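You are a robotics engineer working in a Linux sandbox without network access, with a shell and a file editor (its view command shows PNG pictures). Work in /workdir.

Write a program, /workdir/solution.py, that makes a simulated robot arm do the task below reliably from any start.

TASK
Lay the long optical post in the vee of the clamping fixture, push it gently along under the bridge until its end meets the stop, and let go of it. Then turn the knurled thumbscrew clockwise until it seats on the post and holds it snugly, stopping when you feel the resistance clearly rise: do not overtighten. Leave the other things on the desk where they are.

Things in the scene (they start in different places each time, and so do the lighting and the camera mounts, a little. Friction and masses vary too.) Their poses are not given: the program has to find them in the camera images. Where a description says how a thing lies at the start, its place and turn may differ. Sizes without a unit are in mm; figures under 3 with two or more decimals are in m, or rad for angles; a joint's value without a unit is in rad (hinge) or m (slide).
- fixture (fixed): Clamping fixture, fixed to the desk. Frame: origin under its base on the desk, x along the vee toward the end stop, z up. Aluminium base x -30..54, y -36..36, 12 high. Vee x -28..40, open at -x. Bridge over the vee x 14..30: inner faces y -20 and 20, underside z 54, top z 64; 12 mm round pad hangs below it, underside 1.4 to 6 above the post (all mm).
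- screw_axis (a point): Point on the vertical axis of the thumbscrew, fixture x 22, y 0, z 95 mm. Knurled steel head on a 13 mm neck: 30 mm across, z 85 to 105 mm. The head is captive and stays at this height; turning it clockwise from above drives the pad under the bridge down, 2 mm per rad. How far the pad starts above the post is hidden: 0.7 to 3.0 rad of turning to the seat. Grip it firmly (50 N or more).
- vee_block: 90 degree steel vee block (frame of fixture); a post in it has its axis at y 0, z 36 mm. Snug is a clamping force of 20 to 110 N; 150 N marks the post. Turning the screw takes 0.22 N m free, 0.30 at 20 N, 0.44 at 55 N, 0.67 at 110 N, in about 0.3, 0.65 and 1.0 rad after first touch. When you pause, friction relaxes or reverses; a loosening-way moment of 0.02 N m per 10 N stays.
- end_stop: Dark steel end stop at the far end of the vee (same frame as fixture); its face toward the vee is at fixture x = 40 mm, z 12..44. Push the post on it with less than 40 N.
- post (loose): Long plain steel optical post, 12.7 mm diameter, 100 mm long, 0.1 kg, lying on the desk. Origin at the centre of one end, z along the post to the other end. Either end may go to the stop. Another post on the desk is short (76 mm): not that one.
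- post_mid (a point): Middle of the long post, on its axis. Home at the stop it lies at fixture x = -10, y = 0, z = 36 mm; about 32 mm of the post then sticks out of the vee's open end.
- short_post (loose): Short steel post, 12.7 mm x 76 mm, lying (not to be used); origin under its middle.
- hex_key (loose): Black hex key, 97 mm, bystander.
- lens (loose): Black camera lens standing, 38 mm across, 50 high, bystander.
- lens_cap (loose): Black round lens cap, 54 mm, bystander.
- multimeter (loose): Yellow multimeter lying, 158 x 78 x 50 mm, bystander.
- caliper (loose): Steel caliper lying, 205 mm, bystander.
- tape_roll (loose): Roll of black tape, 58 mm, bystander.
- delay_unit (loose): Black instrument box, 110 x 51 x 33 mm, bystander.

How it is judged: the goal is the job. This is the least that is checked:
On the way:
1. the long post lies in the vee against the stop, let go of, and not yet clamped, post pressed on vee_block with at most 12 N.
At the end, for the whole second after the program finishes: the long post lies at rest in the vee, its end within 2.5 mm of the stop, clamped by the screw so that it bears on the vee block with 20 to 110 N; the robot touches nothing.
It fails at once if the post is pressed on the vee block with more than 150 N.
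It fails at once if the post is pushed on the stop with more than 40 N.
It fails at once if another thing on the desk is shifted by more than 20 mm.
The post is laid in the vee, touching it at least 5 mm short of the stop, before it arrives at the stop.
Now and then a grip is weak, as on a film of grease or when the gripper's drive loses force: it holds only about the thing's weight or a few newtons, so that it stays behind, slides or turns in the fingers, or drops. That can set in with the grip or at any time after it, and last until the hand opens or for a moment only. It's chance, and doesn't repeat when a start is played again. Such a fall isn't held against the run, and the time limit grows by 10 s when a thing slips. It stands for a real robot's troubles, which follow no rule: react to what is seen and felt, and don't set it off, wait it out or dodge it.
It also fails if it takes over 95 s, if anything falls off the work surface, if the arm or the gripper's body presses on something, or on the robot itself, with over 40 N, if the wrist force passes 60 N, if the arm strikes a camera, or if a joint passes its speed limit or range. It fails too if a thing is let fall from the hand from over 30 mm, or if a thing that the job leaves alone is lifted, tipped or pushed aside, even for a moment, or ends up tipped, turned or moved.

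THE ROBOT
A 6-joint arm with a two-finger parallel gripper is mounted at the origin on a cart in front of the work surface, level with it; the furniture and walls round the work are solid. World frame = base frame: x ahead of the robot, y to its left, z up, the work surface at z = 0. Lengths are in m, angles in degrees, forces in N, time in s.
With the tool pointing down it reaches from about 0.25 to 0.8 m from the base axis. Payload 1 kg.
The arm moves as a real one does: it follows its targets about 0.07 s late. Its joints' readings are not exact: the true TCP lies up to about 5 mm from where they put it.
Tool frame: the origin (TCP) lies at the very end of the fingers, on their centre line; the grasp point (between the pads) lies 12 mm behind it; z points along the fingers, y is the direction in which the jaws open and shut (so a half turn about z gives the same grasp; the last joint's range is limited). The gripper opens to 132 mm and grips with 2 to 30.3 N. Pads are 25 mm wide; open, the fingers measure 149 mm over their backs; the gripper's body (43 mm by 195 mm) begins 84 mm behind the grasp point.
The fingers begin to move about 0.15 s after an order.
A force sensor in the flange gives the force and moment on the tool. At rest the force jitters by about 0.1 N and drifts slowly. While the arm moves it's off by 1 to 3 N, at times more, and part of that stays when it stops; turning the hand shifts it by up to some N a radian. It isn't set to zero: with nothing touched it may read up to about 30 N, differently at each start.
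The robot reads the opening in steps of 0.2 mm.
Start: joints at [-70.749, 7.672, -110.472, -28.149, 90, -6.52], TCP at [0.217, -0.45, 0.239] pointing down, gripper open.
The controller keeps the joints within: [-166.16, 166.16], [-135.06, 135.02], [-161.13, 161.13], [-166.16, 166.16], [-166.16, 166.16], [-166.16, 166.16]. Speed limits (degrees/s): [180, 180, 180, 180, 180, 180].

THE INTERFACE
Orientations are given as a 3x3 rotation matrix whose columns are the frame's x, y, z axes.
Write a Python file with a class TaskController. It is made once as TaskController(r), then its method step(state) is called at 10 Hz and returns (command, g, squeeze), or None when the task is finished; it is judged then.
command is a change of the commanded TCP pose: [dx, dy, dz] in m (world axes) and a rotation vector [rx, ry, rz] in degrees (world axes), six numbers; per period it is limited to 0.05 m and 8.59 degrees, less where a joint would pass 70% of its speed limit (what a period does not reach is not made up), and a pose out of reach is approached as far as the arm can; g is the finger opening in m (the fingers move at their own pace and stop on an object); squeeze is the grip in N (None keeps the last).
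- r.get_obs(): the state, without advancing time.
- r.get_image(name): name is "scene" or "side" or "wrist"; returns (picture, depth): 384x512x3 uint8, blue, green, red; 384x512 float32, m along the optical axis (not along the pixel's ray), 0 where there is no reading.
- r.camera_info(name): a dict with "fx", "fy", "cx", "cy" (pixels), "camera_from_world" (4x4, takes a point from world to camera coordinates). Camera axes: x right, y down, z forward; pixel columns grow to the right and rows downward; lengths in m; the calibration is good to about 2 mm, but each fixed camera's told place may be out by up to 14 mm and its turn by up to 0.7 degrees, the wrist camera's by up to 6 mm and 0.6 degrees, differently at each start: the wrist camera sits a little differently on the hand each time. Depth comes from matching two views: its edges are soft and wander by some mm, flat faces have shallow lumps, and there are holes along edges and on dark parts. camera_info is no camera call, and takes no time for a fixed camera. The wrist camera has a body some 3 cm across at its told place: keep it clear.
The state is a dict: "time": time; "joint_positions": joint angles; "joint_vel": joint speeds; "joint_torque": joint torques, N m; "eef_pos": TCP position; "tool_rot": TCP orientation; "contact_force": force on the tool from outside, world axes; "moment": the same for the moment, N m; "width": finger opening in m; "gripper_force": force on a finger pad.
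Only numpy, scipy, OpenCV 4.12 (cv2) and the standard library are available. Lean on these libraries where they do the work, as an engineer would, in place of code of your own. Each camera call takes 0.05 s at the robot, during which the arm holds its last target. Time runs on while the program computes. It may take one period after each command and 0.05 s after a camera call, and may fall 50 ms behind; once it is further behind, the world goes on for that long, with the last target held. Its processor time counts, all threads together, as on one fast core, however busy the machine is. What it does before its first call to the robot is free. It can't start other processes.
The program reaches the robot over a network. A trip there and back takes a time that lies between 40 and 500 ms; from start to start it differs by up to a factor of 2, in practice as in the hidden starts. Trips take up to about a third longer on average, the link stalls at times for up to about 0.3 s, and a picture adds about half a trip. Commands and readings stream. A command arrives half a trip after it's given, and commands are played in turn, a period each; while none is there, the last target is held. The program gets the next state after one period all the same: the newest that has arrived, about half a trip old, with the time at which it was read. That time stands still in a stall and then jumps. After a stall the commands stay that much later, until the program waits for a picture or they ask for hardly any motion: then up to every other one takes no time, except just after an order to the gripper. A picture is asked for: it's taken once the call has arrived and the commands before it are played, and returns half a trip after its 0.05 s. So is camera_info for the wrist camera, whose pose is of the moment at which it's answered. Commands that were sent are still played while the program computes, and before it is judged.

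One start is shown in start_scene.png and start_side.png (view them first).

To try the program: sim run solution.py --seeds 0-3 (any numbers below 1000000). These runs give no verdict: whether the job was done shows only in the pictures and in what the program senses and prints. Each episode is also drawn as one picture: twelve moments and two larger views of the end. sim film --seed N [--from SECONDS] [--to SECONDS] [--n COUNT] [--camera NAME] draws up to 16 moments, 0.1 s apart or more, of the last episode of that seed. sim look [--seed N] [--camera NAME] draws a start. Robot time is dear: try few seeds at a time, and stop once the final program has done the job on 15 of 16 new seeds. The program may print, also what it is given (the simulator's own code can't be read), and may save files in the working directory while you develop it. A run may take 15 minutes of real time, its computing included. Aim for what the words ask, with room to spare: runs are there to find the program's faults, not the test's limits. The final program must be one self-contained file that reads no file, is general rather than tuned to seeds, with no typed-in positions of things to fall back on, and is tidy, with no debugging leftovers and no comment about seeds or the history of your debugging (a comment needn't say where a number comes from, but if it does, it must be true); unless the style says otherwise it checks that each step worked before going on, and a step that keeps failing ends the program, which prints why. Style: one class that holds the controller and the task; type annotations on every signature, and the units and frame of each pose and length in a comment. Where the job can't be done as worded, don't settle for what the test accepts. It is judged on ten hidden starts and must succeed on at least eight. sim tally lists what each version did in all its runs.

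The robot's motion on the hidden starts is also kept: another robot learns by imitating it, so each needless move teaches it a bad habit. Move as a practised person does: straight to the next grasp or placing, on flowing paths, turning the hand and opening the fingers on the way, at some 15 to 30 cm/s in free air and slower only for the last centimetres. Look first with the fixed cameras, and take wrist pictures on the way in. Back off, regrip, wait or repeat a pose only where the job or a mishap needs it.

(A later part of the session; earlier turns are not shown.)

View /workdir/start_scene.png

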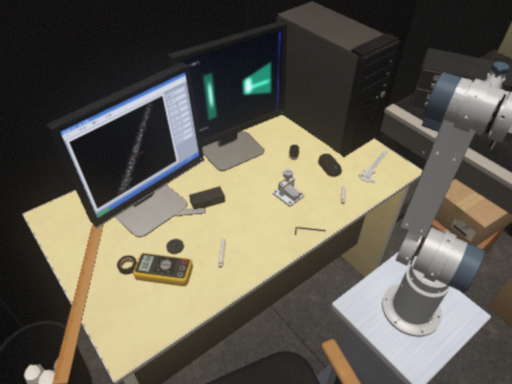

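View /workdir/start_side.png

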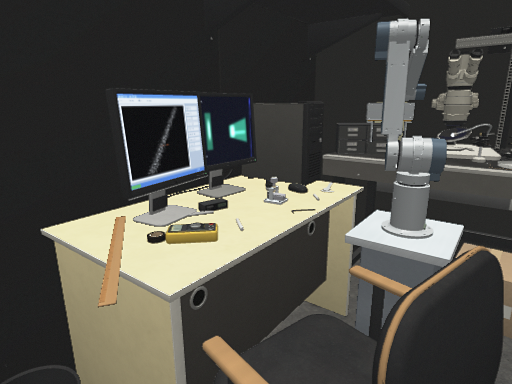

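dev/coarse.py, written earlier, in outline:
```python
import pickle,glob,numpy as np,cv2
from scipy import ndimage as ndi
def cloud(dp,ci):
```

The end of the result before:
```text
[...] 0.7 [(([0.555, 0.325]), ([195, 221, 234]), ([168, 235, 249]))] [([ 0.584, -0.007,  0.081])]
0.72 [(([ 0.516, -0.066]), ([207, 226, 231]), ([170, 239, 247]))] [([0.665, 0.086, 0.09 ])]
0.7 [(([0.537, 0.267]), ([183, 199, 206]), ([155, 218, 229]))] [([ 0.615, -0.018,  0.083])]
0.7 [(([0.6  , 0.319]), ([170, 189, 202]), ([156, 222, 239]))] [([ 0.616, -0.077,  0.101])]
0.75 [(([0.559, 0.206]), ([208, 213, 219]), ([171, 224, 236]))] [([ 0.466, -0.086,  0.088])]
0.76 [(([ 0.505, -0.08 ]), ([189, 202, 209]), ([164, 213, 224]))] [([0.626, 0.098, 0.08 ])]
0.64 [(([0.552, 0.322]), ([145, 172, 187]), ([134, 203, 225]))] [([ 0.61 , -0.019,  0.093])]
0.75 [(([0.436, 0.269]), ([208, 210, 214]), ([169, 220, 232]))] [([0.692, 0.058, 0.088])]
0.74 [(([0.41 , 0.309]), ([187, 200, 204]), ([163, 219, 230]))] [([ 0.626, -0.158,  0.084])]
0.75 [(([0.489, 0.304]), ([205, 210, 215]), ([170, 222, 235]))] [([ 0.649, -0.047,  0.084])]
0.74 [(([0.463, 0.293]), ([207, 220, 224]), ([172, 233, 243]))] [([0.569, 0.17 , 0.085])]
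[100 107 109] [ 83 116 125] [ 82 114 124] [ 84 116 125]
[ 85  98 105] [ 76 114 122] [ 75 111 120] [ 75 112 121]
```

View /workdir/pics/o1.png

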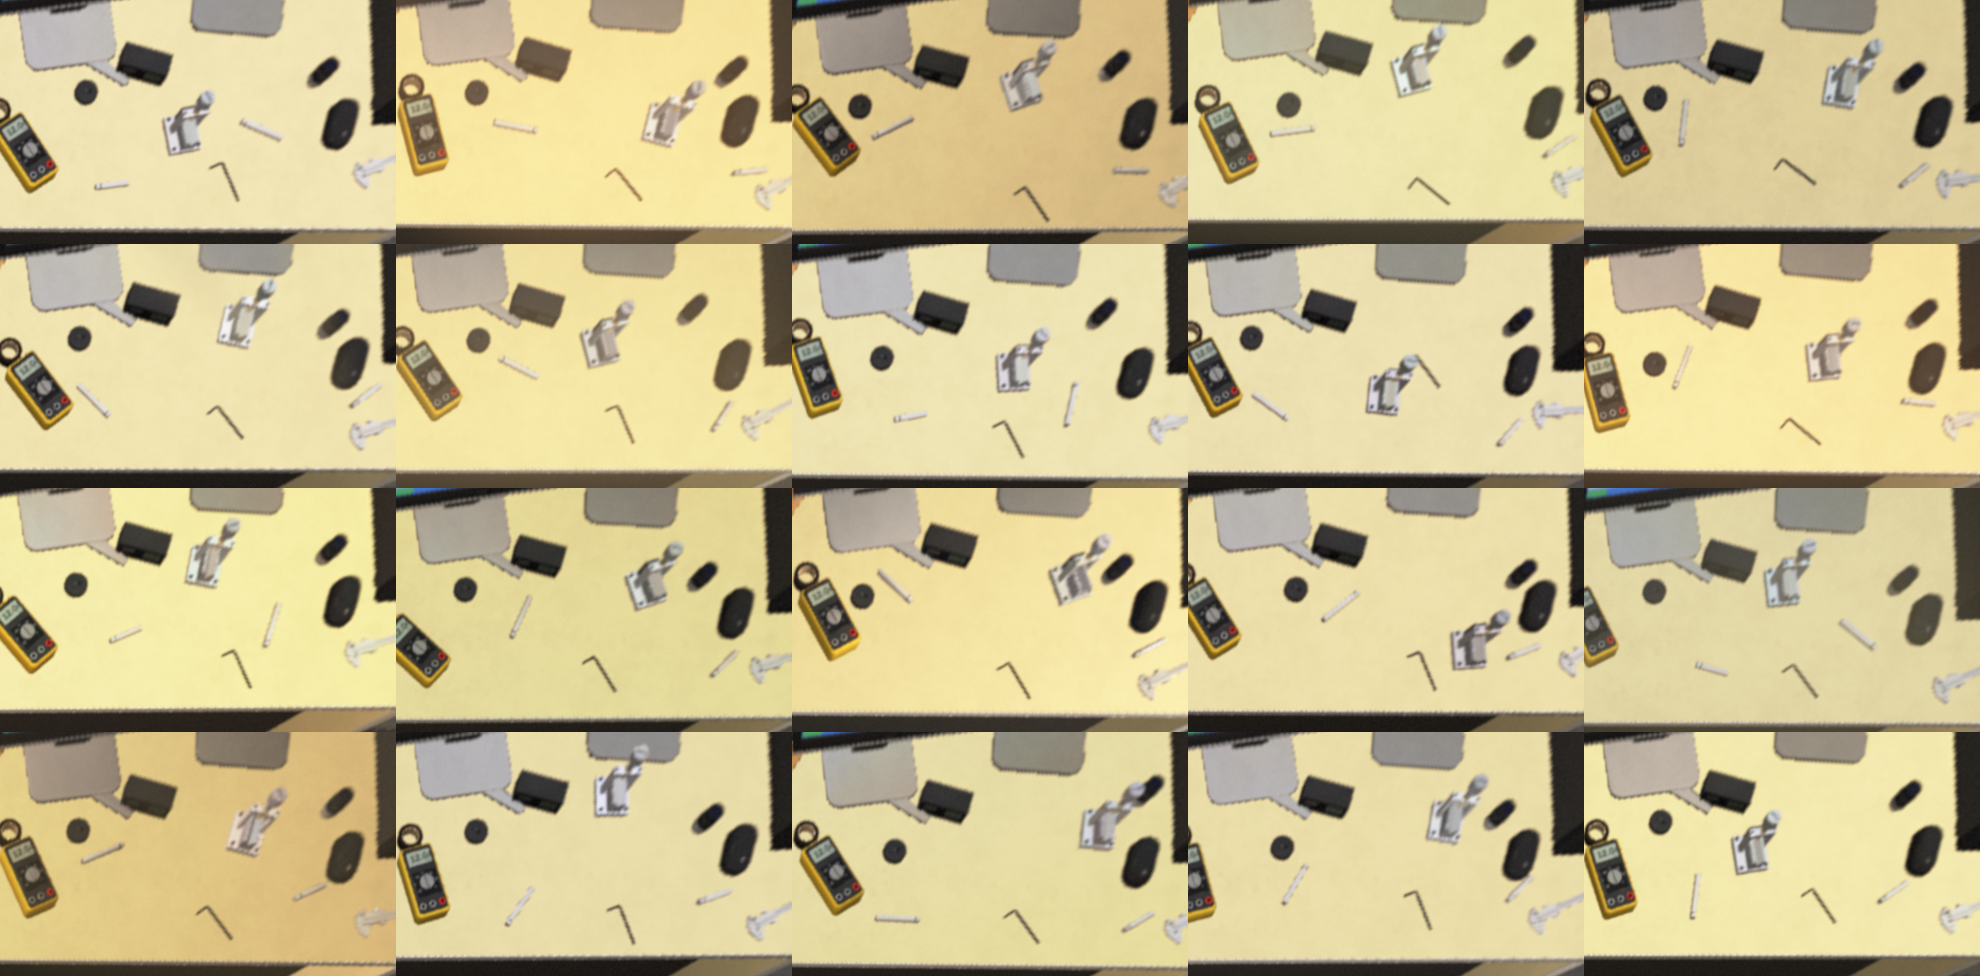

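```bash
cd /workdir; cat > dev/v6.py <<'E'
from coarse import *
np.set_printoptions(precision=3,suppress=True,linewidth=200);o=[]
for i,f in enumerate(sorted(glob.glob('data/s*.pkl'))):
    d=pickle.load(open(f,'rb'));(im,dp),ci=d['scene']
    pl,posts,heads,c0=coarse(im,dp,ci);h=[h[0] for h in heads if h[1]<.15 and h[4]>.4][0]
    r=[]
    for n in('scene','side'):
      (im,dp),ci=d[n];P=cloud(dp,ci)[dp>0];D=np.linalg.norm(P[:,:2]-h[:2],axis=1)
      r.append(np.array([np.sort(D[(P[:,2]>a)&(P[:,2]<b)])[[3,40]] for a,b in((.17,.22),(.22,.27),(.27,.35))]).ravel())
    if r[0][0]<.135:print(i,h,*r)
    if i in(7,24,25):
      (im,dp),ci=d['scene'];P=cloud(dp,ci)[dp>0];im=np.zeros((400,800,3),'u1')
      for p in P[(abs(P[:,0]-h[0])<.2)&(abs(P[:,1]-h[1])<.2)]:
        if .17<p[2]<.26: im[int(200-(p[0]-h[0])*1000),int(200-(p[1]-h[1])*1000)]=255
        if abs(p[1]-h[1])<.03 and 0<p[2]<.39: im[int(399-p[2]*1000),int(600+(p[0]-h[0])*999)]=(0,255,0)
      cv2.circle(im,(200,200),100,(0,0,255));cv2.line(im,(700,150),(700,218),(0,0,255));o.append(im)
cv2.imwrite('pics/o1.png',np.vstack(o))
E
python3 dev/v6.py
```

View /workdir/pics/o1.png

```text
3 [0.672 0.066 0.08 ] [0.117 0.12  0.119 0.123 0.125 0.129] [0.139 0.143 0.138 0.144 0.143 0.146]
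7 [0.68  0.027 0.096] [0.104 0.109 0.111 0.114 0.112 0.117] [0.117 0.122 0.124 0.13  0.133 0.136]
24 [0.692 0.058 0.088] [0.109 0.114 0.109 0.113 0.112 0.116] [0.1   0.105 0.1   0.105 0.102 0.106]
```

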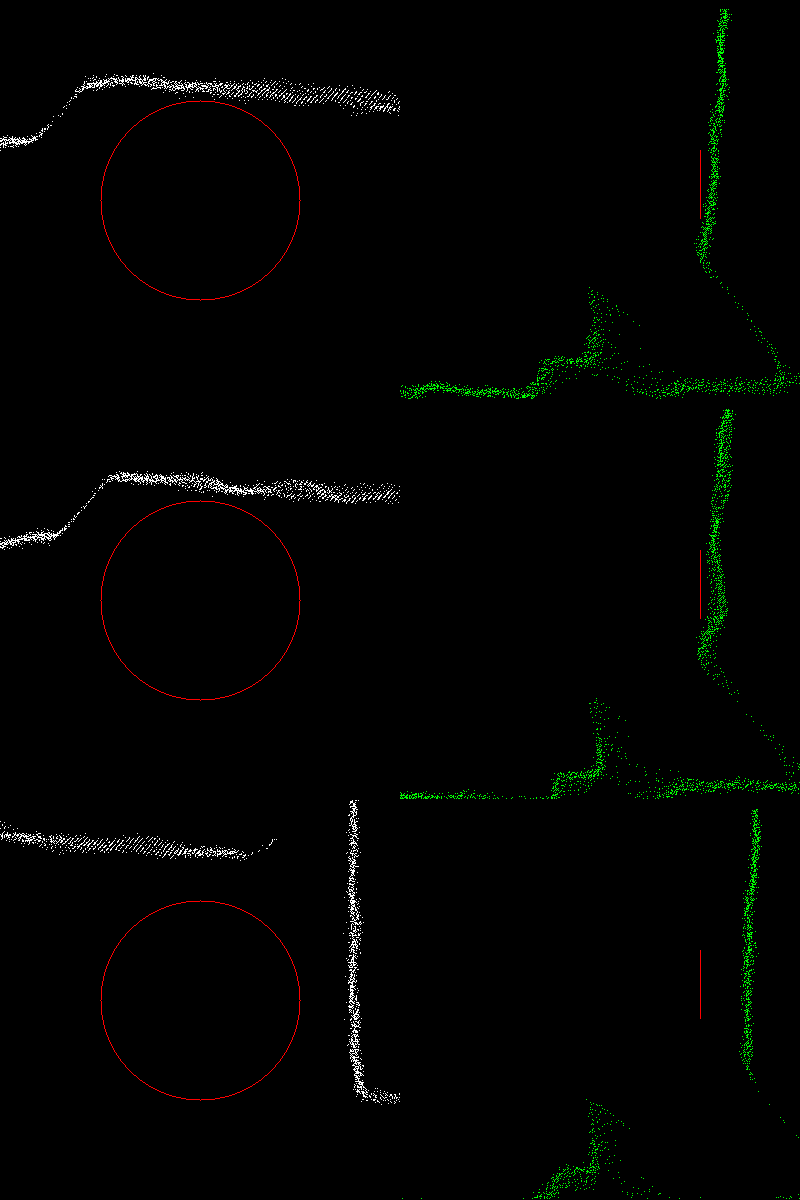

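```bash
cd /workdir; cat > solution.py <<'E'
"""Lay the long post in the vee, push it to the stop and clamp it with the thumbscrew.

Units: m, rad, s, N and N m, unless a comment says otherwise.
Frames (x forward, y left, z up in all of them):
  world    the robot's base frame, as the joint readings put it.
  hand     origin at the TCP, x toward the wrist camera's side, z from the fingertips to the flange.
  fixture  origin under its base on the desk, x along the vee toward the stop.
  post     origin at the centre of the end that is gripped (tail), x toward the other end (nose).
A "frame" is a 4x4 matrix that takes points of the named thing to the world, unless said otherwise.
A "pose" is [x, y, z, yaw, pitch] in the world; yaw is not wrapped, and positive pitch is nose down.
"""
from itertools import product
from typing import Any, Generator, Optional, Sequence

import cv2
import numpy as np
from scipy import ndimage
from scipy.interpolate import BPoly
from scipy.optimize import least_squares
from scipy.spatial.transform import Rotation

Array = np.ndarray
View = dict[str, Any]
Steps = Generator[Array, None, Any]  # yields one command a period

PERIOD = 0.1
FLIP = np.diag([1.0, -1.0, -1.0])  # between the hand's axes and the tool's
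SQUEEZE = 30.3  # the gripper's firmest grip
WRIST_RANGE = np.radians(158)  # the part of the last joint's range that is used, either way
CRUISE, TURN_RATE = 0.27, 1.25  # top speeds in free air, m/s and rad/s
BUMP = 14.0  # force that stops a move in free air

POST_LENGTH, POST_RADIUS = 0.100, 0.00635
GRIP_X, GRIP_Z = 0.013, -0.004  # the TCP on the held post, post frame
POST_OPENING, SCREW_OPENING = 0.030, 0.050  # finger openings on the way in
LOOK_Z, CARRY_Z = 0.075, 0.135  # TCP heights over the desk

VEE_Z, STOP_X = 0.036, 0.040  # fixture frame: axis of a seated post, face of the stop
LAY_X = 0.005  # fixture frame: the nose when it is laid down, short of the bridge
VEE_LOOK = (-0.104, 0.0, 0.100)  # fixture frame: the TCP for the picture of the vee
SCREW_GRIP = (0.022, 0.0, 0.086)  # fixture frame: the TCP on the screw's head
SCREW_LOOK_Z = 0.122  # fixture frame: TCP height just clear of the head

FREE_TORQUE = 0.22  # nominal torque that turns the free screw
SNUG_RISE = 0.19  # rise over the free torque at which turning stops, some 50 N on the post
LONGEST_TURN = 3.8  # the furthest the screw has to turn to be snug

DESK_BLUE = 0.73  # blue over green of the desk's top, with that of bare metal taken as 1


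class TaskController:
    """Runs the task as a generator that yields one command per period."""

    def __init__(self, r: Any) -> None:
        self.robot = r
        self.state = r.get_obs()
        self.pose = self._pose_of(self._hand())  # the commanded pose of the hand
        self.opening, self.squeeze = self.state["width"], SQUEEZE
        self.tare = np.zeros(6)  # force and moment read when nothing is touched, hand axes
        self.wrist_info = r.camera_info("wrist")
        # Hand frame to wrist camera frame: as told, and as corrected from the sight of the fingers.
        self.told_mount = self.wrist_info["camera_from_world"] @ self._hand()
        self.mount = self.told_mount
        self.fixture = np.eye(4)  # frame of the fixture
        self.furniture = np.zeros((0, 3))  # points at the height of the gripper's body, fixture frame
        self.fixture_parts = [  # convex parts, fixture frame: base, vee, stop, bridge, screw head
            self._box((-0.030, 0.054), (-0.036, 0.036), (0.0, 0.0115)),
            self._box((-0.028, 0.040), (-0.015, 0.015), (0.012, 0.037)),
            self._box((0.040, 0.048), (-0.015, 0.015), (0.012, 0.044)),
            self._box((0.014, 0.030), (-0.028, 0.028), (0.012, 0.064)),
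            self._cylinder(0.015, 0.085, 0.105) + (0.022, 0.0, 0.0)]
        self.post_parts = [self._cylinder(POST_RADIUS, 0.0, POST_LENGTH)[:, ::-1]]  # post frame
        self.steps = self._task()

    def step(self, state: dict[str, Any]) -> Optional[tuple[Array, float, float]]:
        self.state = state
        try:
            return next(self.steps), self.opening, self.squeeze
        except StopIteration:
            return None
        except RuntimeError as reason:
            print(f"Giving up: {reason}")
            return None

    # ------------------------------------------------------------------ the task

    def _task(self) -> Steps:
        post = self._survey()
        spot = None  # hand pose of the first grasp: the desk is free there
        for _ in range(5):
            in_vee = self._nose_in_vee(post) is not None
            if not in_vee:
                post = yield from self._approach_post(post, spot is None)
            grasp = yield from self._grip_post(post)
            spot = grasp if spot is None else spot
            if in_vee:
                yield from self._push_home(self._frame([-GRIP_X, 0.0, -GRIP_Z, 0.0, 0.0]))
            elif not (yield from self._bring_to_stop(spot)):
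                post = yield from self._find_lost_post()
                continue
            view = yield from self._let_go_and_look()
            post = self._post_in_vee(view)
            if post is None:
                post = yield from self._find_lost_post()
            elif self._nose_in_vee(post) > STOP_X - 0.002:
                break
            print("The post is not at the stop; taking it again.")
        else:
            raise RuntimeError("the post would not stay in the vee against the stop")
        yield from self._tighten()

    def _survey(self) -> Array:
        """Find the fixture and the long post with the fixed cameras; return the post's frame."""
        for camera in ("scene", "scene", "side"):
            view = self._look(camera)
            fixture, posts = self._spot_fixture(view), self._spot_posts(view)
            if fixture is not None and posts:
                self.fixture = fixture
                points = self._apply(np.linalg.inv(fixture), view["points"][view["valid"]])
                near = np.hypot(*(points - SCREW_GRIP)[:, :2].T) < 0.13
                self.furniture = points[near & (points[:, 2] > 0.175) & (points[:, 2] < 0.30)]
                return self._choose_end(posts[0], view)
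        raise RuntimeError("the fixed cameras do not show both the fixture and the long post")

    def _approach_post(self, post: Array, first: bool) -> Steps:
        """Go over the post, and return its frame as the wrist camera sees it."""
        self.opening = POST_OPENING
        for _ in range(3):
            tail = self._pose_of(post)
            goal = np.r_[tail[:2], self.fixture[2, 3] + LOOK_Z, self._wrist_yaw(tail), 0.0]
            yield from self._travel(goal)
            view = yield from self._look_from_hand(calibrate=first)
            seen = self._nearest_post(view, post)
            if seen is None:
                post = yield from self._find_lost_post()
                continue
            if first:  # the fixed camera is out by much the same at the fixture as at the post
                self.fixture[:3, 3] += self._middle(seen) - self._middle(post)
            return seen
        raise RuntimeError("the wrist camera does not find the long post")

    def _grip_post(self, post: Array) -> Steps:
        """Close the fingers on the post's tail; return the hand's pose there."""
        grasp = self._pose_of(post @ self._frame([GRIP_X, 0.0, GRIP_Z, 0.0, 0.0]))
        grasp[3] = self._wrist_yaw(grasp)
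        self.opening = POST_OPENING
        above = np.r_[grasp[:2], self.pose[2], grasp[3:]]
        yield from self._glide([above, above, self._raised(grasp, 0.02), grasp], gentle=True)
        self.opening = 0.0
        yield from self._await_grip()
        return grasp

    def _bring_to_stop(self, spot: Array) -> Steps:
        """Carry the post to the vee and push it home. False if it has left the hand on the way."""
        for _ in range(3):
            if not self._holding():
                return False
            yield from self._travel(self._at_fixture(VEE_LOOK), carrying=True)
            if not self._holding():
                return False
            view = yield from self._look_from_hand()
            if not self._refine_fixture(view):
                raise RuntimeError("the fixture is not where the fixed camera showed it")
            held = self._post_in_hand(view)
            if held is None:
                return False
            tail = self._pose_of(held)
            if abs(tail[4]) > np.radians(4) or not -0.018 < tail[0] + GRIP_X - 0.013 < -0.004:
                print("The post has slipped in the fingers; putting it down.")
                yield from self._put_down(held, spot)
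                return False
            if (yield from self._lay_in_vee(held)) and (yield from self._push_home(held)):
                return True
            if self._holding():
                print("The post met something too early; drawing it back.")
                yield from self._glide([self._carrying(held, LAY_X, VEE_Z + 0.001)])
        raise RuntimeError("the post does not go into the vee")

    def _lay_in_vee(self, held: Array) -> Steps:
        """Lower the post, whose frame in the hand is `held`, until it rests on the vee."""
        near = self._carrying(held, LAY_X, VEE_Z + 0.003)
        if not (yield from self._glide([self._raised(near, 0.035), self._raised(near, 0.02), near],
                                       gentle=True, carrying=True)):
            return False
        self._zero_force()
        for _ in range(14):
            yield self._command(self._raised(self.pose, -0.0006))
            if not self._holding():
                return False
            if self._wrench()[2] > 2.5 or self._wrench()[4] < -0.09:
                return True
        return False

    def _push_home(self, held: Array) -> Steps:
        """Slide the post along the vee until the stop is felt. False if it is held up before."""
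        nose = self._nose_at_fixture(held)
        aim = self._carrying(held, nose[0], nose[2] - 0.0005)
        ahead = np.r_[self.fixture[:3, 0], 0.0, 0.0]
        aim_x = nose[0]
        while aim_x < STOP_X + 0.008 and nose[0] < STOP_X + 0.004:
            stride = np.clip(0.3 * (STOP_X - 0.002 - aim_x), 0.0008, 0.003)
            aim_x += stride
            aim = aim + stride * ahead
            yield self._command(aim)
            nose = self._nose_at_fixture(held)
            if not self._holding():
                break
            if self._wrench()[0] < -5.0:
                if nose[0] < STOP_X - 0.005:
                    return False
                yield self._command(aim + (nose[0] + 0.0005 - aim_x) * ahead)
                break
        return True

    def _let_go_and_look(self) -> Steps:
        """Release the post, move over the screw, and return the wrist camera's view from there."""
        self.opening = SCREW_OPENING
        yield from self._await_opening(0.018)
        goal = self._at_fixture((*SCREW_GRIP[:2], SCREW_LOOK_Z))
        goal[3] = self._screw_stroke()[0]
        up = self._raised(self.pose, goal[2] + 0.015 - self.pose[2])
        if not (yield from self._glide([up, up, self._raised(goal, 0.01), goal])):
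            raise RuntimeError("the hand met something on its way to the screw")
        view = yield from self._look_from_hand()
        self._refine_fixture(view)
        return view

    def _tighten(self) -> Steps:
        """Turn the screw until it is snug, in as many grips as that takes, and clear it."""
        start_yaw, end_yaw = self._screw_stroke()
        grip = self._at_fixture(SCREW_GRIP)
        free: list[float] = []  # torques felt while the screw was surely free
        turned = 0.0
        for _ in range(6):
            grip[3] = self.pose[3] if self.pose[3] - end_yaw > 1.2 else start_yaw
            if not (yield from self._glide([grip], gentle=True)):
                raise RuntimeError("the fingers met something beside the screw")
            self._zero_force()
            self.opening = 0.0
            yield from self._await_grip()
            if not 0.024 < self.state["width"] < 0.034:
                raise RuntimeError("the fingers did not close on the screw's head")
            snug, turned = yield from self._turn_screw(end_yaw, free, turned)
            self.opening = SCREW_OPENING
            yield from self._await_opening(0.036)
            if snug or turned > LONGEST_TURN + 1.0:
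                yield from self._glide([self._raised(self.pose, 0.05)])
                if not snug:
                    raise RuntimeError("the screw turns on without seating")
                return
        raise RuntimeError("the fingers keep slipping on the screw")

    def _turn_screw(self, end_yaw: float, free: list[float], turned: float) -> Steps:
        """One clockwise stroke. Returns whether the screw is snug, and how far it has turned in all."""
        start = yaw = self.pose[3]
        rate, slack = 0.0, 0
        torques = [0.0]
        while self.pose[3] > end_yaw:
            torque = self._wrench()[5]
            torques.append(torque)
            last, yaw = yaw, self._hand_yaw()
            biting = torque > 0.55 * FREE_TORQUE
            turned += (last - yaw) * biting
            if biting and 0.15 < turned < 0.65 and start - yaw > 0.15:
                free.append(torque)
            rise = np.mean(torques[-2:]) - (np.median(free) if len(free) > 2 else FREE_TORQUE)
            if rise > SNUG_RISE:
                print(f"Snug at {torque:.2f} N m, {rise:.2f} over free turning, after {turned:.1f} rad.")
                return True, turned
            slack = 0 if biting or start - yaw < 0.15 else slack + 1
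            if slack > 2:
                print("The fingers slip on the screw; gripping again.")
                break
            if np.linalg.norm(self._wrench()[:3]) > 25.0:
                raise RuntimeError("the hand is obstructed while turning the screw")
            rate = min(rate + 0.3, np.interp(rise, (0.02, 0.08), (0.85, 0.3)))
            yield self._command(self.pose - (0.0, 0.0, 0.0, rate * PERIOD, 0.0))
        return False, turned

    def _screw_stroke(self) -> tuple[float, float]:
        """First and last world yaw of the longest stroke that keeps the hand off the furniture."""
        head = self._at_fixture(SCREW_GRIP)
        yaws = self._bearing(head) + np.linspace(LONGEST_TURN + 0.3 - WRIST_RANGE, -WRIST_RANGE, 60)
        points = self._apply(self.fixture, self.furniture)
        clear = []
        for yaw in yaws:
            x, y, z = self._apply(np.linalg.inv(self._frame([*head[:3], yaw, 0.0])), points).T
            body = (abs(x) < 0.026) & (abs(y) < 0.102)
            camera = (np.hypot(x - 0.078, y + 0.024) < 0.024) & (abs(z - 0.156) < 0.03)
            clear.append(np.count_nonzero(body | camera) < 8)
        runs, count = ndimage.label(clear)
        if not count:
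            raise RuntimeError("there is no room to turn the hand over the screw")
        stroke = yaws[runs == np.argmax(np.bincount(runs)[1:]) + 1]
        return stroke[0], stroke[-1]

    # ------------------------------------------------------------------ mishaps

    def _put_down(self, held: Array, spot: Array) -> Steps:
        """Stand the nose on the desk ahead of the hand pose `spot`, and let the post swing flat."""
        nose = self._apply(held, np.array([POST_LENGTH, 0.0, 0.0]))  # hand frame
        length = np.hypot(nose[0], nose[2] + GRIP_Z)
        droop = max(np.arctan2(-nose[2] - GRIP_Z, nose[0]), 0.0)
        ahead = self._frame(spot)[:3, 0]
        arc = [spot + np.r_[(POST_LENGTH - GRIP_X - length * np.cos(angle)) * ahead, 0.0, 0.0]
               + (0.0, 0.0, length * np.sin(angle) + 0.001, 0.0, 0.0)
               for angle in np.linspace(droop, 0.0, 4)]
        yield from self._travel(self._raised(arc[0], 0.003), carrying=True)
        if self._holding():
            self.squeeze = 4.0
            yield from self._glide(arc[1:], speed=0.1, carrying=True)
        self.opening, self.squeeze = POST_OPENING, SQUEEZE
        yield from self._await_opening(0.018)

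    def _find_lost_post(self) -> Steps:
        """Look for the post from where the hand is, then over the whole desk; return its frame."""
        self.opening = POST_OPENING
        yield from self._await_opening(0.018)
        for height in (LOOK_Z, 0.22, 0.30):
            rise = max(self.fixture[2, 3] + height - self.pose[2], 0.0)
            yield from self._glide([np.r_[self._raised(self.pose, rise)[:4], 0.0]])
            view = yield from self._look_from_hand()
            post = self._post_in_vee(view)
            if post is not None:
                return post
            for camera in ("wrist", "scene", "side"):
                view = view if camera == "wrist" else self._look(camera)
                posts = self._spot_posts(view)
                if posts:
                    return self._choose_end(posts[0], view)
        raise RuntimeError("the long post is lost from sight")

    # ------------------------------------------------------------------ motion

    def _command(self, pose: Array) -> Array:
        """The command (m and degrees, world axes) that takes the commanded pose to `pose`."""
        old, new = self._frame(self.pose), self._frame(pose)
        self.pose = np.array(pose)
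        turn = Rotation.from_matrix(new[:3, :3] @ old[:3, :3].T).as_rotvec(degrees=True)
        return np.r_[new[:3, 3] - old[:3, 3], turn]

    def _glide(self, controls: Sequence[Array], speed: float = CRUISE, gentle: bool = False,
               carrying: bool = False) -> Steps:
        """Follow the Bezier curve with these control poses. False if a bump or a drop ends it.

        A gentle move slows over its last centimetres.
        """
        curve = BPoly(np.array([self.pose, *controls])[:, None], [0, 1])(np.linspace(0, 1, 200))
        change = np.diff(curve, axis=0)
        # Turning counts as the length of travel that would take as long.
        lengths = np.maximum(np.linalg.norm(change[:, :3], axis=1),
                             np.linalg.norm(change[:, 3:], axis=1) * speed / TURN_RATE) + 1e-9
        along = np.r_[0.0, np.cumsum(lengths)]
        centres = along[1:] - lengths / 2
        speeds = np.minimum(speed, np.minimum(np.sqrt(2 * 0.6 * centres),
                                              np.sqrt(2 * (0.12 if gentle else 0.4) * (along[-1] - centres))))
        times = np.r_[0.0, np.cumsum(lengths / speeds)]
        self._zero_force()
        for time in np.linspace(0.0, times[-1], int(times[-1] / PERIOD) + 2)[1:]:
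            yield self._command(np.array([np.interp(time, times, column) for column in curve.T]))
            if np.linalg.norm(self._wrench()[:3]) > BUMP:
                yield from self._yield_to_contact()
                return False
            if carrying and not self._holding():
                return False
        return True

    def _yield_to_contact(self) -> Steps:
        """Take the commanded position back to where the hand was held up."""
        held_up = self.state["eef_pos"].copy()
        for _ in range(3):
            back = np.clip(held_up - self.pose[:3], -0.02, 0.02)
            yield self._command(self.pose + np.r_[back, 0.0, 0.0])

    def _travel(self, goal: Array, carrying: bool = False) -> Steps:
        """Go to the pose `goal` on an arch that clears the things on the desk."""
        distance = np.linalg.norm(goal[:2] - self.pose[:2])
        height = self.fixture[2, 3] + CARRY_Z + 0.015
        if distance < 0.04:
            height = max(goal[2], self.pose[2])
        up = self._raised(self.pose, max(height - self.pose[2], 0.0))
        over = self._raised(goal, max(height - goal[2], 0.0))
        controls = [up, up, over, over, goal] if self.pose[2] < height else [over, over, goal]
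        arrived = yield from self._glide(controls, carrying=carrying)
        if not arrived and (not carrying or self._holding()):
            raise RuntimeError("the hand met something on its way")

    def _await_grip(self) -> Steps:
        """Hold still until the closing fingers have stopped."""
        start = self.state["width"]
        for _ in range(15):
            width = self.state["width"]
            yield np.zeros(6)
            if width < start - 0.005 and abs(self.state["width"] - width) < 0.0005:
                return

    def _await_opening(self, width: float) -> Steps:
        """Hold still until the fingers are at least `width` apart."""
        for _ in range(20):
            if self.state["width"] > width:
                return
            yield np.zeros(6)
        raise RuntimeError("the fingers do not open")

    # ------------------------------------------------------------------ the robot's own senses

    def _hand(self) -> Array:
        """The measured frame of the hand."""
        frame = np.eye(4)
        frame[:3, :3], frame[:3, 3] = self.state["tool_rot"] @ FLIP, self.state["eef_pos"]
        return frame

    def _hand_yaw(self) -> float:
        """The hand's measured world yaw, on the same turn as the commanded one."""
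        return self.pose[3] + self._wrap(self._pose_of(self._hand())[3] - self.pose[3])

    def _wrench(self) -> Array:
        """Force and moment from outside, hand axes, in which the sensor's offset stays the same."""
        axes = self._hand()[:3, :3]
        return np.r_[self.state["contact_force"] @ axes, self.state["moment"] @ axes] - self.tare

    def _zero_force(self) -> None:
        self.tare = self.tare + self._wrench()

    def _holding(self) -> bool:
        return 0.007 < self.state["width"] < 0.016

    # ------------------------------------------------------------------ finding things

    def _look(self, camera: str, calibrate: bool = False) -> View:
        """Take a picture and work out what every finder needs from it."""
        picture, depth = self.robot.get_image(camera)
        self.state = self.robot.get_obs()
        info = self.wrist_info if camera == "wrist" else self.robot.camera_info(camera)
        focal, centre = np.array([info["fx"], info["fy"]]), np.array([info["cx"], info["cy"]])
        rays = np.ones((*depth.shape, 3), np.float32)  # camera frame, at unit depth
        rays[..., :2] = (np.indices(depth.shape, np.float32)[::-1].transpose(1, 2, 0) - centre) / focal
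        view = {"camera": camera, "focal": focal, "centre": centre, "valid": depth > 0, "hand": self._hand()}

        view["from_world"] = (self.mount @ np.linalg.inv(view["hand"]) if camera == "wrist"
                              else info["camera_from_world"])
        sample = self._apply(np.linalg.inv(view["from_world"]), (rays * depth[..., None])[::4, ::4])
        level = (abs(sample[..., 2]) < 0.025) & (depth[::4, ::4] > 0)
        colour = cv2.GaussianBlur(picture.astype(np.float32), (0, 0), 0.8 if camera == "wrist" else 0.4)
        level &= colour[::4, ::4, 0] < 0.88 * colour[::4, ::4, 1]
        if np.count_nonzero(level) < 100:
            raise RuntimeError(f"the {camera} camera does not see the desk")
        colour /= np.median(colour[::4, ::4][level], axis=0)
        blue, green = colour[..., 0], colour[..., 1]
        view["desk"] = (green - DESK_BLUE * blue) / (1 - DESK_BLUE)  # 1 on the desk, near 0 on grey
        view["metal"] = np.where(green > 0.45, 1 - view["desk"] / np.maximum(green, 0.45), 0.0)
        view["edges"] = self._edges(view["desk"])

        if calibrate:
            self._calibrate_mount(view)
            view["from_world"] = self.mount @ np.linalg.inv(view["hand"])
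        to_world = np.linalg.inv(view["from_world"]).astype(np.float32)
        view["eye"], view["rays"] = to_world[:3, 3], rays @ to_world[:3, :3].T  # world
        view["points"] = view["eye"] + view["rays"] * depth[..., None]  # world
        top = view["points"][::4, ::4][level & (abs(view["desk"][::4, ::4] - 1) < 0.25)].astype(float)
        view["plane"] = np.linalg.lstsq(np.c_[top[:, :2], np.ones(len(top))], top[:, 2], rcond=None)[0]
        view["height"] = np.where(view["valid"], view["points"][..., 2] - self._desk_z(view, view["points"]), 0.0)
        return view

    def _look_from_hand(self, calibrate: bool = False) -> Steps:
        """A wrist picture, taken once the arm has caught up with its commands."""
        yield np.zeros(6)
        return self._look("wrist", calibrate)

    def _calibrate_mount(self, view: View) -> None:
        """Correct the wrist camera's place on the hand, so that the fingers appear where they are."""
        fingers = self._finger_parts()
        hand = self._match(view, fingers, view["hand"], 18)[1]
        hand, support = self._fit(view, fingers, hand, (0, 1, 2, 3))
        if support < 80:
            raise RuntimeError("the wrist camera does not show the fingers' outline")
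        self.mount = view["from_world"] @ hand

    def _spot_fixture(self, view: View) -> Optional[Array]:
        """The fixture's frame from a fixed camera, taking its open end to face the robot, roughly."""
        reach = np.linalg.norm(view["points"][..., :2], axis=2)
        tall = (view["height"] > 0.028) & (view["height"] < 0.12) & (view["metal"] > 0.4)
        blobs, count = ndimage.label(tall & (reach > 0.3) & (reach < 0.8))
        best_score, best = 0.5, None
        for label in np.flatnonzero(np.bincount(blobs.ravel())[1:] > 40) + 1:
            centre = np.median(view["points"][blobs == label], axis=0)
            for yaw in self._bearing(centre) + np.radians(np.arange(-70, 71, 7)):
                guess = self._frame([*centre[:2], self._desk_z(view, centre), yaw, 0.0])
                score, frame = self._match(view, self.fixture_parts, guess, 14)
                if score > best_score:
                    best_score, best = score, frame
        return None if best is None else self._fit(view, self.fixture_parts, best, (0, 1, 3))[0]

    def _refine_fixture(self, view: View) -> bool:
        """Update the fixture's frame from a wrist picture; False if its outline is not found."""
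        guess = self.fixture.copy()
        guess[2, 3] = self._desk_z(view, guess[:3, 3])
        guess = self._match(view, self.fixture_parts, guess, 35)[1]
        frame, support = self._fit(view, self.fixture_parts, guess, (0, 1, 3))
        if support > 130:
            self.fixture = frame
        return support > 130

    def _spot_posts(self, view: View) -> list[Array]:
        """Frames of the free metal rods in view that may be the long post, the likeliest first."""
        wrist = view["camera"] == "wrist"
        mask = view["metal"] > 0.4
        if wrist:
            mask &= (view["height"] > 0.003) & (view["height"] < 0.07)
            mask[mask] = self._off_fixture(view["points"][mask])
            mask = cv2.morphologyEx(mask.astype(np.uint8), cv2.MORPH_CLOSE, np.ones((5, 5))) > 0
        blobs = ndimage.label(mask)[0]
        found = []
        for label, box in enumerate(ndimage.find_objects(blobs), 1):
            blob = blobs[box] == label
            if not 40 < np.count_nonzero(blob) < 6000:
                continue
            if wrist:
                points = view["points"][box][blob & view["valid"][box]]
                leaning = np.percentile(view["height"][box][blob], 90) > 0.018
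            if not wrist or not leaning:
                leaning, points = False, self._on_desk(view, view["rays"][box][blob], POST_RADIUS)
            tail, nose, width = self._rod(points)
            length = np.linalg.norm(nose - tail)
            if not (0.006 < width < 0.019 and (0.05 if leaning else 0.088) < length < 0.113):
                continue
            if leaning:
                post = self._post_frame(*sorted((tail, nose), key=self._height), surface=True)
            else:
                post = self._post_frame(tail, nose) @ self._frame([(length - POST_LENGTH) / 2, 0, 0, 0, 0])
            if 0.25 < np.linalg.norm(post[:2, 3]) < 0.8 and (wrist or self._lies_on_desk(view, post)):
                found.append((abs(length - POST_LENGTH), label, post))
        return [post for _, _, post in sorted(found)]

    def _lies_on_desk(self, view: View, post: Array) -> bool:
        """Whether there is bare desk along most of both sides of the post."""
        for side in (-0.016, 0.016):
            flank = np.linspace((0.0, side, 0.0), (POST_LENGTH, side, 0.0), 12)
            if np.mean(self._sample(view, self._apply(post, flank)) > 0.6) < 0.4:
                return False
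        return True

    def _nearest_post(self, view: View, guess: Array) -> Optional[Array]:
        """The post nearest to the frame `guess` in a wrist picture, fitted to its outline."""
        posts = self._spot_posts(view)
        if not posts:
            return None
        post = posts[np.argmin([np.linalg.norm(self._middle(p) - self._middle(guess)) for p in posts])]
        if abs(post[2, 0]) < 0.05 and post[:3, 0] @ guess[:3, 0] < 0:
            post = self._reversed(post)
        post, support = self._fit(view, self.post_parts, post, (0, 1, 3))
        return post if support > 80 else None

    def _choose_end(self, post: Array, view: View) -> Array:
        """The post's frame with its tail at the end that is the easier to grip."""
        if abs(post[2, 0]) > 0.05:
            return post
        beside = np.array(list(product(np.linspace(-0.015, 0.015, 7), (-0.027, -0.021, -0.015, 0.015, 0.021, 0.027),
                                       (0.0,))))  # where the fingers come down, hand frame
        head = self._apply(self.fixture, np.array(SCREW_GRIP))
        ends, costs = (post, self._reversed(post)), []
        for end in ends:
            hand = end @ self._frame([GRIP_X, 0.0, 0.0, 0.0, 0.0])
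            grasp = self._pose_of(hand)
            yaw = self._wrist_yaw(grasp)
            turning = abs(yaw - self.pose[3]) + abs(yaw - self._at_fixture(VEE_LOOK)[3])
            cluttered = np.mean(self._sample(view, self._apply(hand, beside)) < 0.4)
            x, y, _ = abs(self._apply(np.linalg.inv(hand), head))
            head_gap = max(x - 0.022, y - 0.098) - 0.015  # between the gripper's body and the screw
            beyond_range = abs(yaw - self._bearing(grasp)) > WRIST_RANGE - 0.2
            costs.append(turning + 80 * cluttered + 1000 * max(0.015 - head_gap, 0.0) + 100 * beyond_range)
        return ends[np.argmin(costs)]

    def _post_in_hand(self, view: View) -> Optional[Array]:
        """The held post's frame in the hand frame, or None if it is not seen there."""
        points = view["points"][(view["metal"] > 0.4) & (view["height"] > 0.008)]
        x, y, z = self._apply(np.linalg.inv(view["hand"]), points).T
        clear_of_fingers = (x > 0.016) | (z < -0.006)
        points = points[(abs(y) < 0.005) & (np.hypot(x, z) < 0.11) & (z < 0.03) & clear_of_fingers]
        points = points[self._off_fixture(points)]
        if len(points) < 60:
            return None
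        near, nose = self._rod(points)[:2]
        if np.linalg.norm(near - view["hand"][:3, 3]) > np.linalg.norm(nose - view["hand"][:3, 3]):
            near, nose = nose, near
        post = self._post_frame(nose - POST_LENGTH * (nose - near) / np.linalg.norm(nose - near), nose, surface=True)
        held = np.linalg.inv(view["hand"]) @ post
        if abs(held[2, 0]) < 0.15:
            held = np.linalg.inv(view["hand"]) @ self._fit(view, self.post_parts, post, (0, 1, 3))[0]
        return held

    def _post_in_vee(self, view: View) -> Optional[Array]:
        """The post's frame if a wrist picture shows it seated in the vee, else None."""
        points = view["points"][(view["metal"] > 0.4) & (view["height"] > 0.025)]
        x, y, z = self._apply(np.linalg.inv(self.fixture), points).T
        on_top = (abs(y) < 0.003) & (abs(z - VEE_Z - POST_RADIUS) < 0.004) & (x > -0.09) & (x < -0.032)
        if np.count_nonzero(on_top) < 40:
            return None
        guess = self.fixture @ self._frame([np.percentile(x[on_top], 2), 0.0, VEE_Z, 0.0, 0.0])
        post, support = self._fit(view, self.post_parts, guess, (0, 1))
        return post if support > 30 and self._nose_in_vee(post) is not None else None

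    def _nose_in_vee(self, post: Array) -> Optional[float]:
        """The fixture x of the post's nose if the post lies along the vee, else None."""
        ends = self._apply(np.linalg.inv(self.fixture) @ post, np.array([[0.0, 0, 0], [POST_LENGTH, 0, 0]]))
        return ends[1, 0] if np.all(abs(ends[:, 1:] - (0.0, VEE_Z)) < 0.003) else None

    def _off_fixture(self, points: Array) -> Array:
        """Which of the world points are not part of the fixture."""
        local = self._apply(np.linalg.inv(self.fixture), points)
        off = np.ones(len(points), bool)
        for part in self.fixture_parts:
            off &= np.any((local < part.min(axis=0) - 0.004) | (local > part.max(axis=0) + (0.004, 0.004, 0.003)), axis=1)
        return off

    # ------------------------------------------------------------------ fitting outlines

    @staticmethod
    def _edges(desk: Array) -> Array:
        """Sub-pixel points (column, row) on the borders of the bare desk."""
        level = desk - 0.55
        found = []
        for before, after, stride in ((level[:, :-1], level[:, 1:], (1, 0)), (level[:-1], level[1:], (0, 1))):
            rows, columns = np.nonzero((before * after < 0) & (abs(before - after) > 0.12))
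            share = before[rows, columns] / (before[rows, columns] - after[rows, columns])
            found.append(np.c_[columns, rows] + np.outer(share, stride))
        return np.vstack(found)

    def _project(self, view: View, points: Array) -> Array:
        """Pixels (column, row) of world points."""
        local = self._apply(view["from_world"], points)
        return local[..., :2] / local[..., 2:] * view["focal"] + view["centre"]

    def _sample(self, view: View, points: Array) -> Array:
        """How much the picture looks like bare desk at these world points."""
        return ndimage.map_coordinates(view["desk"], self._project(view, points).T[::-1], order=1, cval=1.0)

    def _outlines(self, view: View, parts: list[Array], frame: Array) -> list[Array]:
        """The convex parts of a thing as polygons in the picture (pixels)."""
        corners = [self._project(view, self._apply(frame, part)) for part in parts]
        return [c[cv2.convexHull(c.astype(np.float32), returnPoints=False)[:, 0]] for c in corners]

    def _outside(self, view: View, parts: list[Array], frame: Array, pixels: Array) -> Array:
        """How far (pixels) each of `pixels` lies outside the outline of the thing."""
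        distances = []
        for polygon in self._outlines(view, parts, frame):
            sides = np.roll(polygon, -1, axis=0) - polygon
            normals = sides[:, ::-1] * (1, -1) / np.linalg.norm(sides, axis=1, keepdims=True)
            distances.append(np.max(pixels @ normals.T - np.sum(polygon * normals, axis=1), axis=1))
        return np.min(distances, axis=0)

    def _match(self, view: View, parts: list[Array], frame: Array, reach: int) -> tuple[float, Array]:
        """Shift a frame in its xy plane, by up to `reach` pixels, to where its outline fits best.

        Returns the contrast across the outline there (1 at best) and the shifted frame.
        """
        polygons = self._outlines(view, parts, frame)
        corners = np.vstack(polygons)
        low = np.maximum(corners.min(axis=0) - 5, -reach).astype(int)
        size = np.minimum(corners.max(axis=0) + 6, np.add(view["desk"].shape[::-1], reach)).astype(int) - low
        if size.min() < 10:
            return 0.0, frame
        mask = np.zeros(size[::-1], np.float32)
        for polygon in polygons:
            cv2.fillConvexPoly(mask, np.round(polygon - low).astype(np.int32), 1.0)
        kernel = cv2.dilate(mask, np.ones((7, 7))) + cv2.erode(mask, np.ones((7, 7))) - 2 * mask
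        shift = np.float32([[1, 0, reach - low[0]], [0, 1, reach - low[1]]])
        window = cv2.warpAffine(view["desk"], shift, tuple(size + 2 * reach), borderValue=0.5)
        scores = cv2.matchTemplate(np.clip(2 * window - 1, -1, 1), kernel, cv2.TM_CCORR)
        _, score, _, best = cv2.minMaxLoc(scores)
        probe = self._project(view, self._apply(frame, parts[0].mean(axis=0) + np.eye(3, k=-1) * 0.001))
        x, y = np.linalg.solve((probe[1:] - probe[0]).T, np.subtract(best, reach)) * 0.001
        return score / abs(kernel).sum(), frame @ self._frame([x, y, 0.0, 0.0, 0.0])

    def _fit(self, view: View, parts: list[Array], frame: Array, free: tuple[int, ...]) -> tuple[Array, int]:
        """Fit a frame to the edges in the picture, moving only the pose entries `free`.

        Returns the frame and the number of edge points that lie on its outline.
        """
        def moved(values: Array) -> Array:
            change = np.zeros(5)
            change[list(free)] = values * np.array([0.001, 0.001, 0.001, 0.01, 0.01])[list(free)]
            return frame @ self._frame(change)

        def residuals(values: Array, pixels: Array) -> Array:
            return np.r_[self._outside(view, parts, moved(values), pixels) - 0.15, 0.05 * values]

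        values = np.zeros(len(free))
        edges = view["edges"][abs(self._outside(view, parts, frame, view["edges"])) < 12]
        for gate in (7.0, 3.0, 1.5):  # pixels
            near = edges[abs(self._outside(view, parts, moved(values), edges)) < gate]
            values = least_squares(residuals, values, args=(near,), loss="cauchy", f_scale=gate / 3, max_nfev=6).x
        return moved(values), np.count_nonzero(abs(self._outside(view, parts, moved(values), edges)) < 1.0)

    # ------------------------------------------------------------------ geometry

    @staticmethod
    def _frame(pose: Sequence[float]) -> Array:
        frame = np.eye(4)
        frame[:3, :3], frame[:3, 3] = Rotation.from_euler("ZY", pose[3:]).as_matrix(), pose[:3]
        return frame

    @staticmethod
    def _pose_of(frame: Array) -> Array:
        x, y, z = frame[:3, 0]
        return np.r_[frame[:3, 3], np.arctan2(y, x), np.arctan2(-z, np.hypot(x, y))]

    @staticmethod
    def _apply(frame: Array, points: Array) -> Array:
        return points @ frame[:3, :3].T + frame[:3, 3]

    @staticmethod
    def _raised(pose: Array, rise: float) -> Array:
        return pose + (0.0, 0.0, rise, 0.0, 0.0)

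    @staticmethod
    def _wrap(angle: float) -> float:
        return (angle + np.pi) % (2 * np.pi) - np.pi

    @staticmethod
    def _bearing(place: Array) -> float:
        """World yaw from the robot's base to a place; the last joint is centred at this hand yaw."""
        return np.arctan2(place[1], place[0])

    @staticmethod
    def _height(point: Array) -> float:
        return point[2]

    def _wrist_yaw(self, pose: Array) -> float:
        """The pose's yaw on the turn that the last joint can reach."""
        return self._bearing(pose) + self._wrap(pose[3] - self._bearing(pose))

    def _at_fixture(self, point: Sequence[float]) -> Array:
        """The upright hand pose, along the vee, at a point of the fixture frame."""
        return self._pose_of(self.fixture @ self._frame([*point, 0.0, 0.0]))

    def _carrying(self, held: Array, nose_x: float, nose_z: float) -> Array:
        """The hand pose that holds the post along the vee, its nose at this fixture x and z."""
        dip = 0.012  # nose down, so that the nose is sure to ride in the vee and pass under the pad
        post = self._frame([nose_x, 0.0, nose_z, 0.0, dip]) @ self._frame([-POST_LENGTH, 0.0, 0.0, 0.0, 0.0])
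        return self._pose_of(self.fixture @ post @ np.linalg.inv(held))

    def _nose_at_fixture(self, held: Array) -> Array:
        """Where the held post's nose is now, fixture frame."""
        return self._apply(np.linalg.inv(self.fixture) @ self._hand() @ held, np.array([POST_LENGTH, 0.0, 0.0]))

    def _middle(self, post: Array) -> Array:
        return self._apply(post, np.array([POST_LENGTH / 2, 0.0, 0.0]))

    def _reversed(self, post: Array) -> Array:
        return post @ self._frame([POST_LENGTH, 0.0, 0.0, np.pi, 0.0])

    def _post_frame(self, tail: Array, nose: Array, surface: bool = False) -> Array:
        """The post's frame from two world points on its axis, or along its upper surface."""
        x, y, z = nose - tail
        post = self._frame([*tail, np.arctan2(y, x), np.arctan2(-z, np.hypot(x, y))])
        return post @ self._frame([0.0, 0.0, -0.8 * POST_RADIUS * surface, 0.0, 0.0])

    @staticmethod
    def _rod(points: Array) -> tuple[Array, Array, float]:
        """The two ends and the width of a rod-shaped cloud of points."""
        centre = points.mean(axis=0, dtype=float)
        spread, axes = np.linalg.eigh(np.cov(points.T))
        low, high = np.percentile((points - centre) @ axes[:, 2], (0.3, 99.7))
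        return centre + low * axes[:, 2], centre + high * axes[:, 2], np.sqrt(12 * abs(spread[1]))

    @staticmethod
    def _desk_z(view: View, points: Array) -> Array:
        """World z of the desk's top under world points."""
        return points[..., 0] * view["plane"][0] + points[..., 1] * view["plane"][1] + view["plane"][2]

    def _on_desk(self, view: View, rays: Array, height: float) -> Array:
        """World points at which the camera's rays pass `height` above the desk."""
        drop = self._desk_z(view, view["eye"]) + height - view["eye"][2]
        return view["eye"] + rays * (drop / (rays @ np.r_[-view["plane"][:2], 1.0]))[:, None]

    @staticmethod
    def _box(x: Sequence[float], y: Sequence[float], z: Sequence[float]) -> Array:
        return np.array(list(product(x, y, z)))

    @staticmethod
    def _cylinder(radius: float, low: float, high: float) -> Array:
        """Points on both rims of a cylinder about the z axis."""
        angles = np.linspace(0, 2 * np.pi, 20, endpoint=False)
        return np.array([(radius * np.cos(a), radius * np.sin(a), z) for a in angles for z in (low, high)])

    def _finger_parts(self) -> list[Array]:
        """Pads and blades as the wrist camera sees them, at the present opening, hand frame."""
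        pad = self._box((-0.0110, 0.0110), (0.0003, 0.0042), (0.0022, 0.0525))
        blade = np.vstack([self._box((-0.0114, 0.0114), (0.0030, 0.0086), (0.0,)),
                           self._box((-0.0114, 0.0114), (0.0030, 0.0106), (0.08,))])
        return [(part + (0.0, self.state["width"] / 2, 0.0)) * (1, side, 1) for part in (pad, blade) for side in (1, -1)]
E
cat > dev/off.py <<'E'
import sys;sys.path.insert(0,'.')
import pickle,glob,time,numpy as np,cv2
from solution import *
np.set_printoptions(precision=4,suppress=True,linewidth=200)
D0=pickle.load(open(sorted(glob.glob('data/s*.pkl'))[0],'rb'))
class R:
    def __init__(s): s.st=D0['st'];s.im={};s.ci={'wrist':D0['wrist'][1]}
    def get_obs(s): return s.st
    def get_image(s,n): return s.im[n]
    def camera_info(s,n): return s.ci[n]
def draw(c,v,im,items,k=2):
    o=cv2.resize(cv2.convertScaleAbs(im,alpha=1.6 if v['camera']=='wrist' else 1),None,fx=k,fy=k)
    for parts,f in items:
        if f is None: continue
        for p in c._outlines(v,parts,f): cv2.polylines(o,[((p+.5)*k-.5).round().astype('i4')],True,(0,0,255))
    return o
if __name__=='__main__':
  o=[]
  for i,f in enumerate(sorted(glob.glob('data/s*.pkl'))):
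    d=pickle.load(open(f,'rb'));r=R();c=TaskController(r)
    for n in('scene','side'): r.im[n],r.ci[n]=d[n]
    t=time.process_time();v=c._look('scene');t1=time.process_time();F=c._spot_fixture(v);t2=time.process_time();P=c._spot_posts(v);t3=time.process_time()
    v2=c._look('side');F2=c._spot_fixture(v2);P2=c._spot_posts(v2)
    p=c._survey()
    print(i,c._pose_of(F)[:4],len(P),c._pose_of(p)[:4],np.array([t1-t,t2-t1,t3-t2]).round(2),np.degrees(c._screw_stroke()).round(),'side',None if F2 is None else (c._pose_of(F2)-c._pose_of(F))[[0,1,3]],[np.linalg.norm(c._middle(q)-c._middle(p)).round(3) for q in P2])
    o.append(draw(c,v,d['scene'][0][0],[(c.fixture_parts,F),(c.post_parts,p),([c._box((0,.026),(-.023,.023),(0,))],p)])[290:590,300:760])
  cv2.imwrite('pics/o1.png',np.vstack([np.hstack(o[4*i:4*i+4]) for i in range(7)]))
E
OMP_NUM_THREADS=1 OPENBLAS_NUM_THREADS=1 python3 dev/off.py
```

```text
0 [0.451  0.0536 0.0091 0.0727] 1 [ 0.3908  0.3253  0.0136 -0.9441] [0.03 0.39 0.01] [  84. -151.] side [ 0.0007 -0.0122  0.1047] []
1 [ 0.4956  0.1273 -0.0047  0.3986] 1 [0.3998 0.3417 0.0025 0.259 ] [0.02 0.32 0.01] [  92. -143.] side [-0.0073 -0.0141  0.0367] []
2 [ 0.5577 -0.0863 -0.0129 -0.3502] 1 [ 0.568   0.388  -0.0022 -1.7169] [0.02 0.31 0.01] [  68. -167.] side None []
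3 [ 0.6466  0.0771 -0.0076 -0.3195] 1 [ 0.3632  0.1475 -0.0015  0.728 ] [0.02 0.31 0.01] [  83. -152.] side None []
4 [ 0.5147 -0.0269 -0.002  -0.1983] 1 [0.5045 0.277  0.0048 0.2805] [0.02 0.3  0.01] [  74. -161.] side None []
5 [0.5367 0.1413 0.004  0.3902] 1 [0.4444 0.3452 0.0096 0.0231] [0.02 0.31 0.01] [  92. -143.] side None []
6 [ 0.4656  0.1412  0.0135 -0.3616] 1 [ 0.5416  0.2915  0.0206 -1.8002] [0.02 0.31 0.01] [  92. -143.] side [-0.0145 -0.0111 -0.0802] []
7 [ 0.6516  0.0389  0.0056 -0.3195] 1 [ 0.4473  0.2055  0.0126 -0.264 ] [0.02 0.3  0.01] [  80. -155.] side None []
8 [0.515  0.1345 0.0016 0.2147] 1 [ 0.5553  0.0015  0.0068 -1.9662] [0.02 0.31 0.01] [  91. -143.] side None []
9 [ 0.5323 -0.0491  0.004  -0.2329] 1 [ 0.547   0.3308  0.0127 -1.7519] [0.02 0.22 0.01] [  71. -164.] side None []
10 [ 0.6195  0.0264 -0.001   0.313 ] 1 [ 0.5189  0.3668  0.0045 -1.1124] [0.07 0.47 0.01] [  80. -155.] side None []
11 [0.6447 0.0465 0.0121 0.2727] 1 [ 0.5204  0.3691  0.015  -1.4375] [0.03 0.47 0.01] [  81. -153.] side None []
12 [ 0.6193 -0.0313  0.0017 -0.1614] 1 [ 0.5009  0.3302  0.0069 -0.1061] [0.02 0.41 0.01] [  74. -161.] side None [np.float64(0.004)]
13 [ 0.6282  0.017   0.0069 -0.2141] 1 [0.4385 0.3032 0.01   0.8026] [0.04 0.39 0.02] [  78. -157.] side None []
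14 [ 0.5904  0.0798 -0.0034  0.2715] 1 [0.5287 0.2263 0.0035 1.1071] [0.03 0.3  0.01] [  85. -150.] side [ 0.0081 -0.0113  0.1184] []
15 [ 0.5368  0.0386 -0.0116  0.0604] 1 [ 0.4271 -0.0834 -0.0063 -0.2296] [0.02 0.41 0.01] [  81. -154.] side None []
16 [ 0.4836  0.0984 -0.012  -0.1135] 1 [ 0.4396  0.3191 -0.0041  0.9514] [0.03 0.39 0.01] [  88. -147.] side None []
17 [ 0.5591 -0.0013 -0.0069  0.1284] 1 [ 0.5081  0.343   0.0001 -0.3653] [0.03 0.41 0.01] [  77. -158.] side [0.0028 0.0061 0.1084] []
18 [ 0.6396  0.0886  0.0025 -0.1799] 1 [ 0.4685 -0.0505  0.0086 -0.3019] [0.02 0.51 0.01] [  84. -151.] side [-0.0137 -0.015  -0.0613] []
19 [ 0.5945 -0.0232 -0.0019  0.3497] 1 [ 0.4926  0.2873  0.0045 -0.4279] [0.03 0.38 0.01] [  75. -159.] side None []
20 [ 0.5966 -0.0784  0.0108  0.4069] 1 [0.5655 0.2833 0.0155 0.8137] [0.03 0.39 0.01] [  70. -164.] side None []
21 [ 0.45   -0.0873  0.0027  0.0934] 1 [ 0.5277  0.2445  0.0118 -0.8904] [0.03 0.38 0.01] [  67. -168.] side None []
22 [ 0.604   0.0923 -0.0103  0.1196] 1 [ 0.4739 -0.1182 -0.0032  0.8888] [0.03 0.39 0.01] [  86. -149.] side None []
23 [ 0.5847 -0.0049  0.0022 -0.2813] 1 [ 0.5334  0.3651  0.0094 -1.1721] [0.02 0.46 0.01] [  76. -159.] side [ 0.0204 -0.0048 -0.0156] []
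24 [0.6722 0.0611 0.0001 0.0058] 1 [ 0.3946  0.2978  0.0044 -0.6146] [0.02 0.31 0.01] [  82. -153.] side None []
25 [ 0.6016 -0.1494 -0.0056 -0.1237] 1 [ 0.4119  0.3589  0.0001 -1.6158] [0.02 0.37 0.02] [  63. -172.] side None [np.float64(0.016)]
26 [ 0.6196 -0.0402 -0.0085 -0.1596] 1 [ 0.4468  0.3296 -0.0012 -0.5307] [0.02 0.36 0.02] [  73. -162.] side None []
27 [ 0.5496  0.1662 -0.0092  0.1603] 1 [ 0.4133  0.2994 -0.004  -0.1161] [0.02 0.32 0.01] [  93. -141.] side None [np.float64(0.025)]
```

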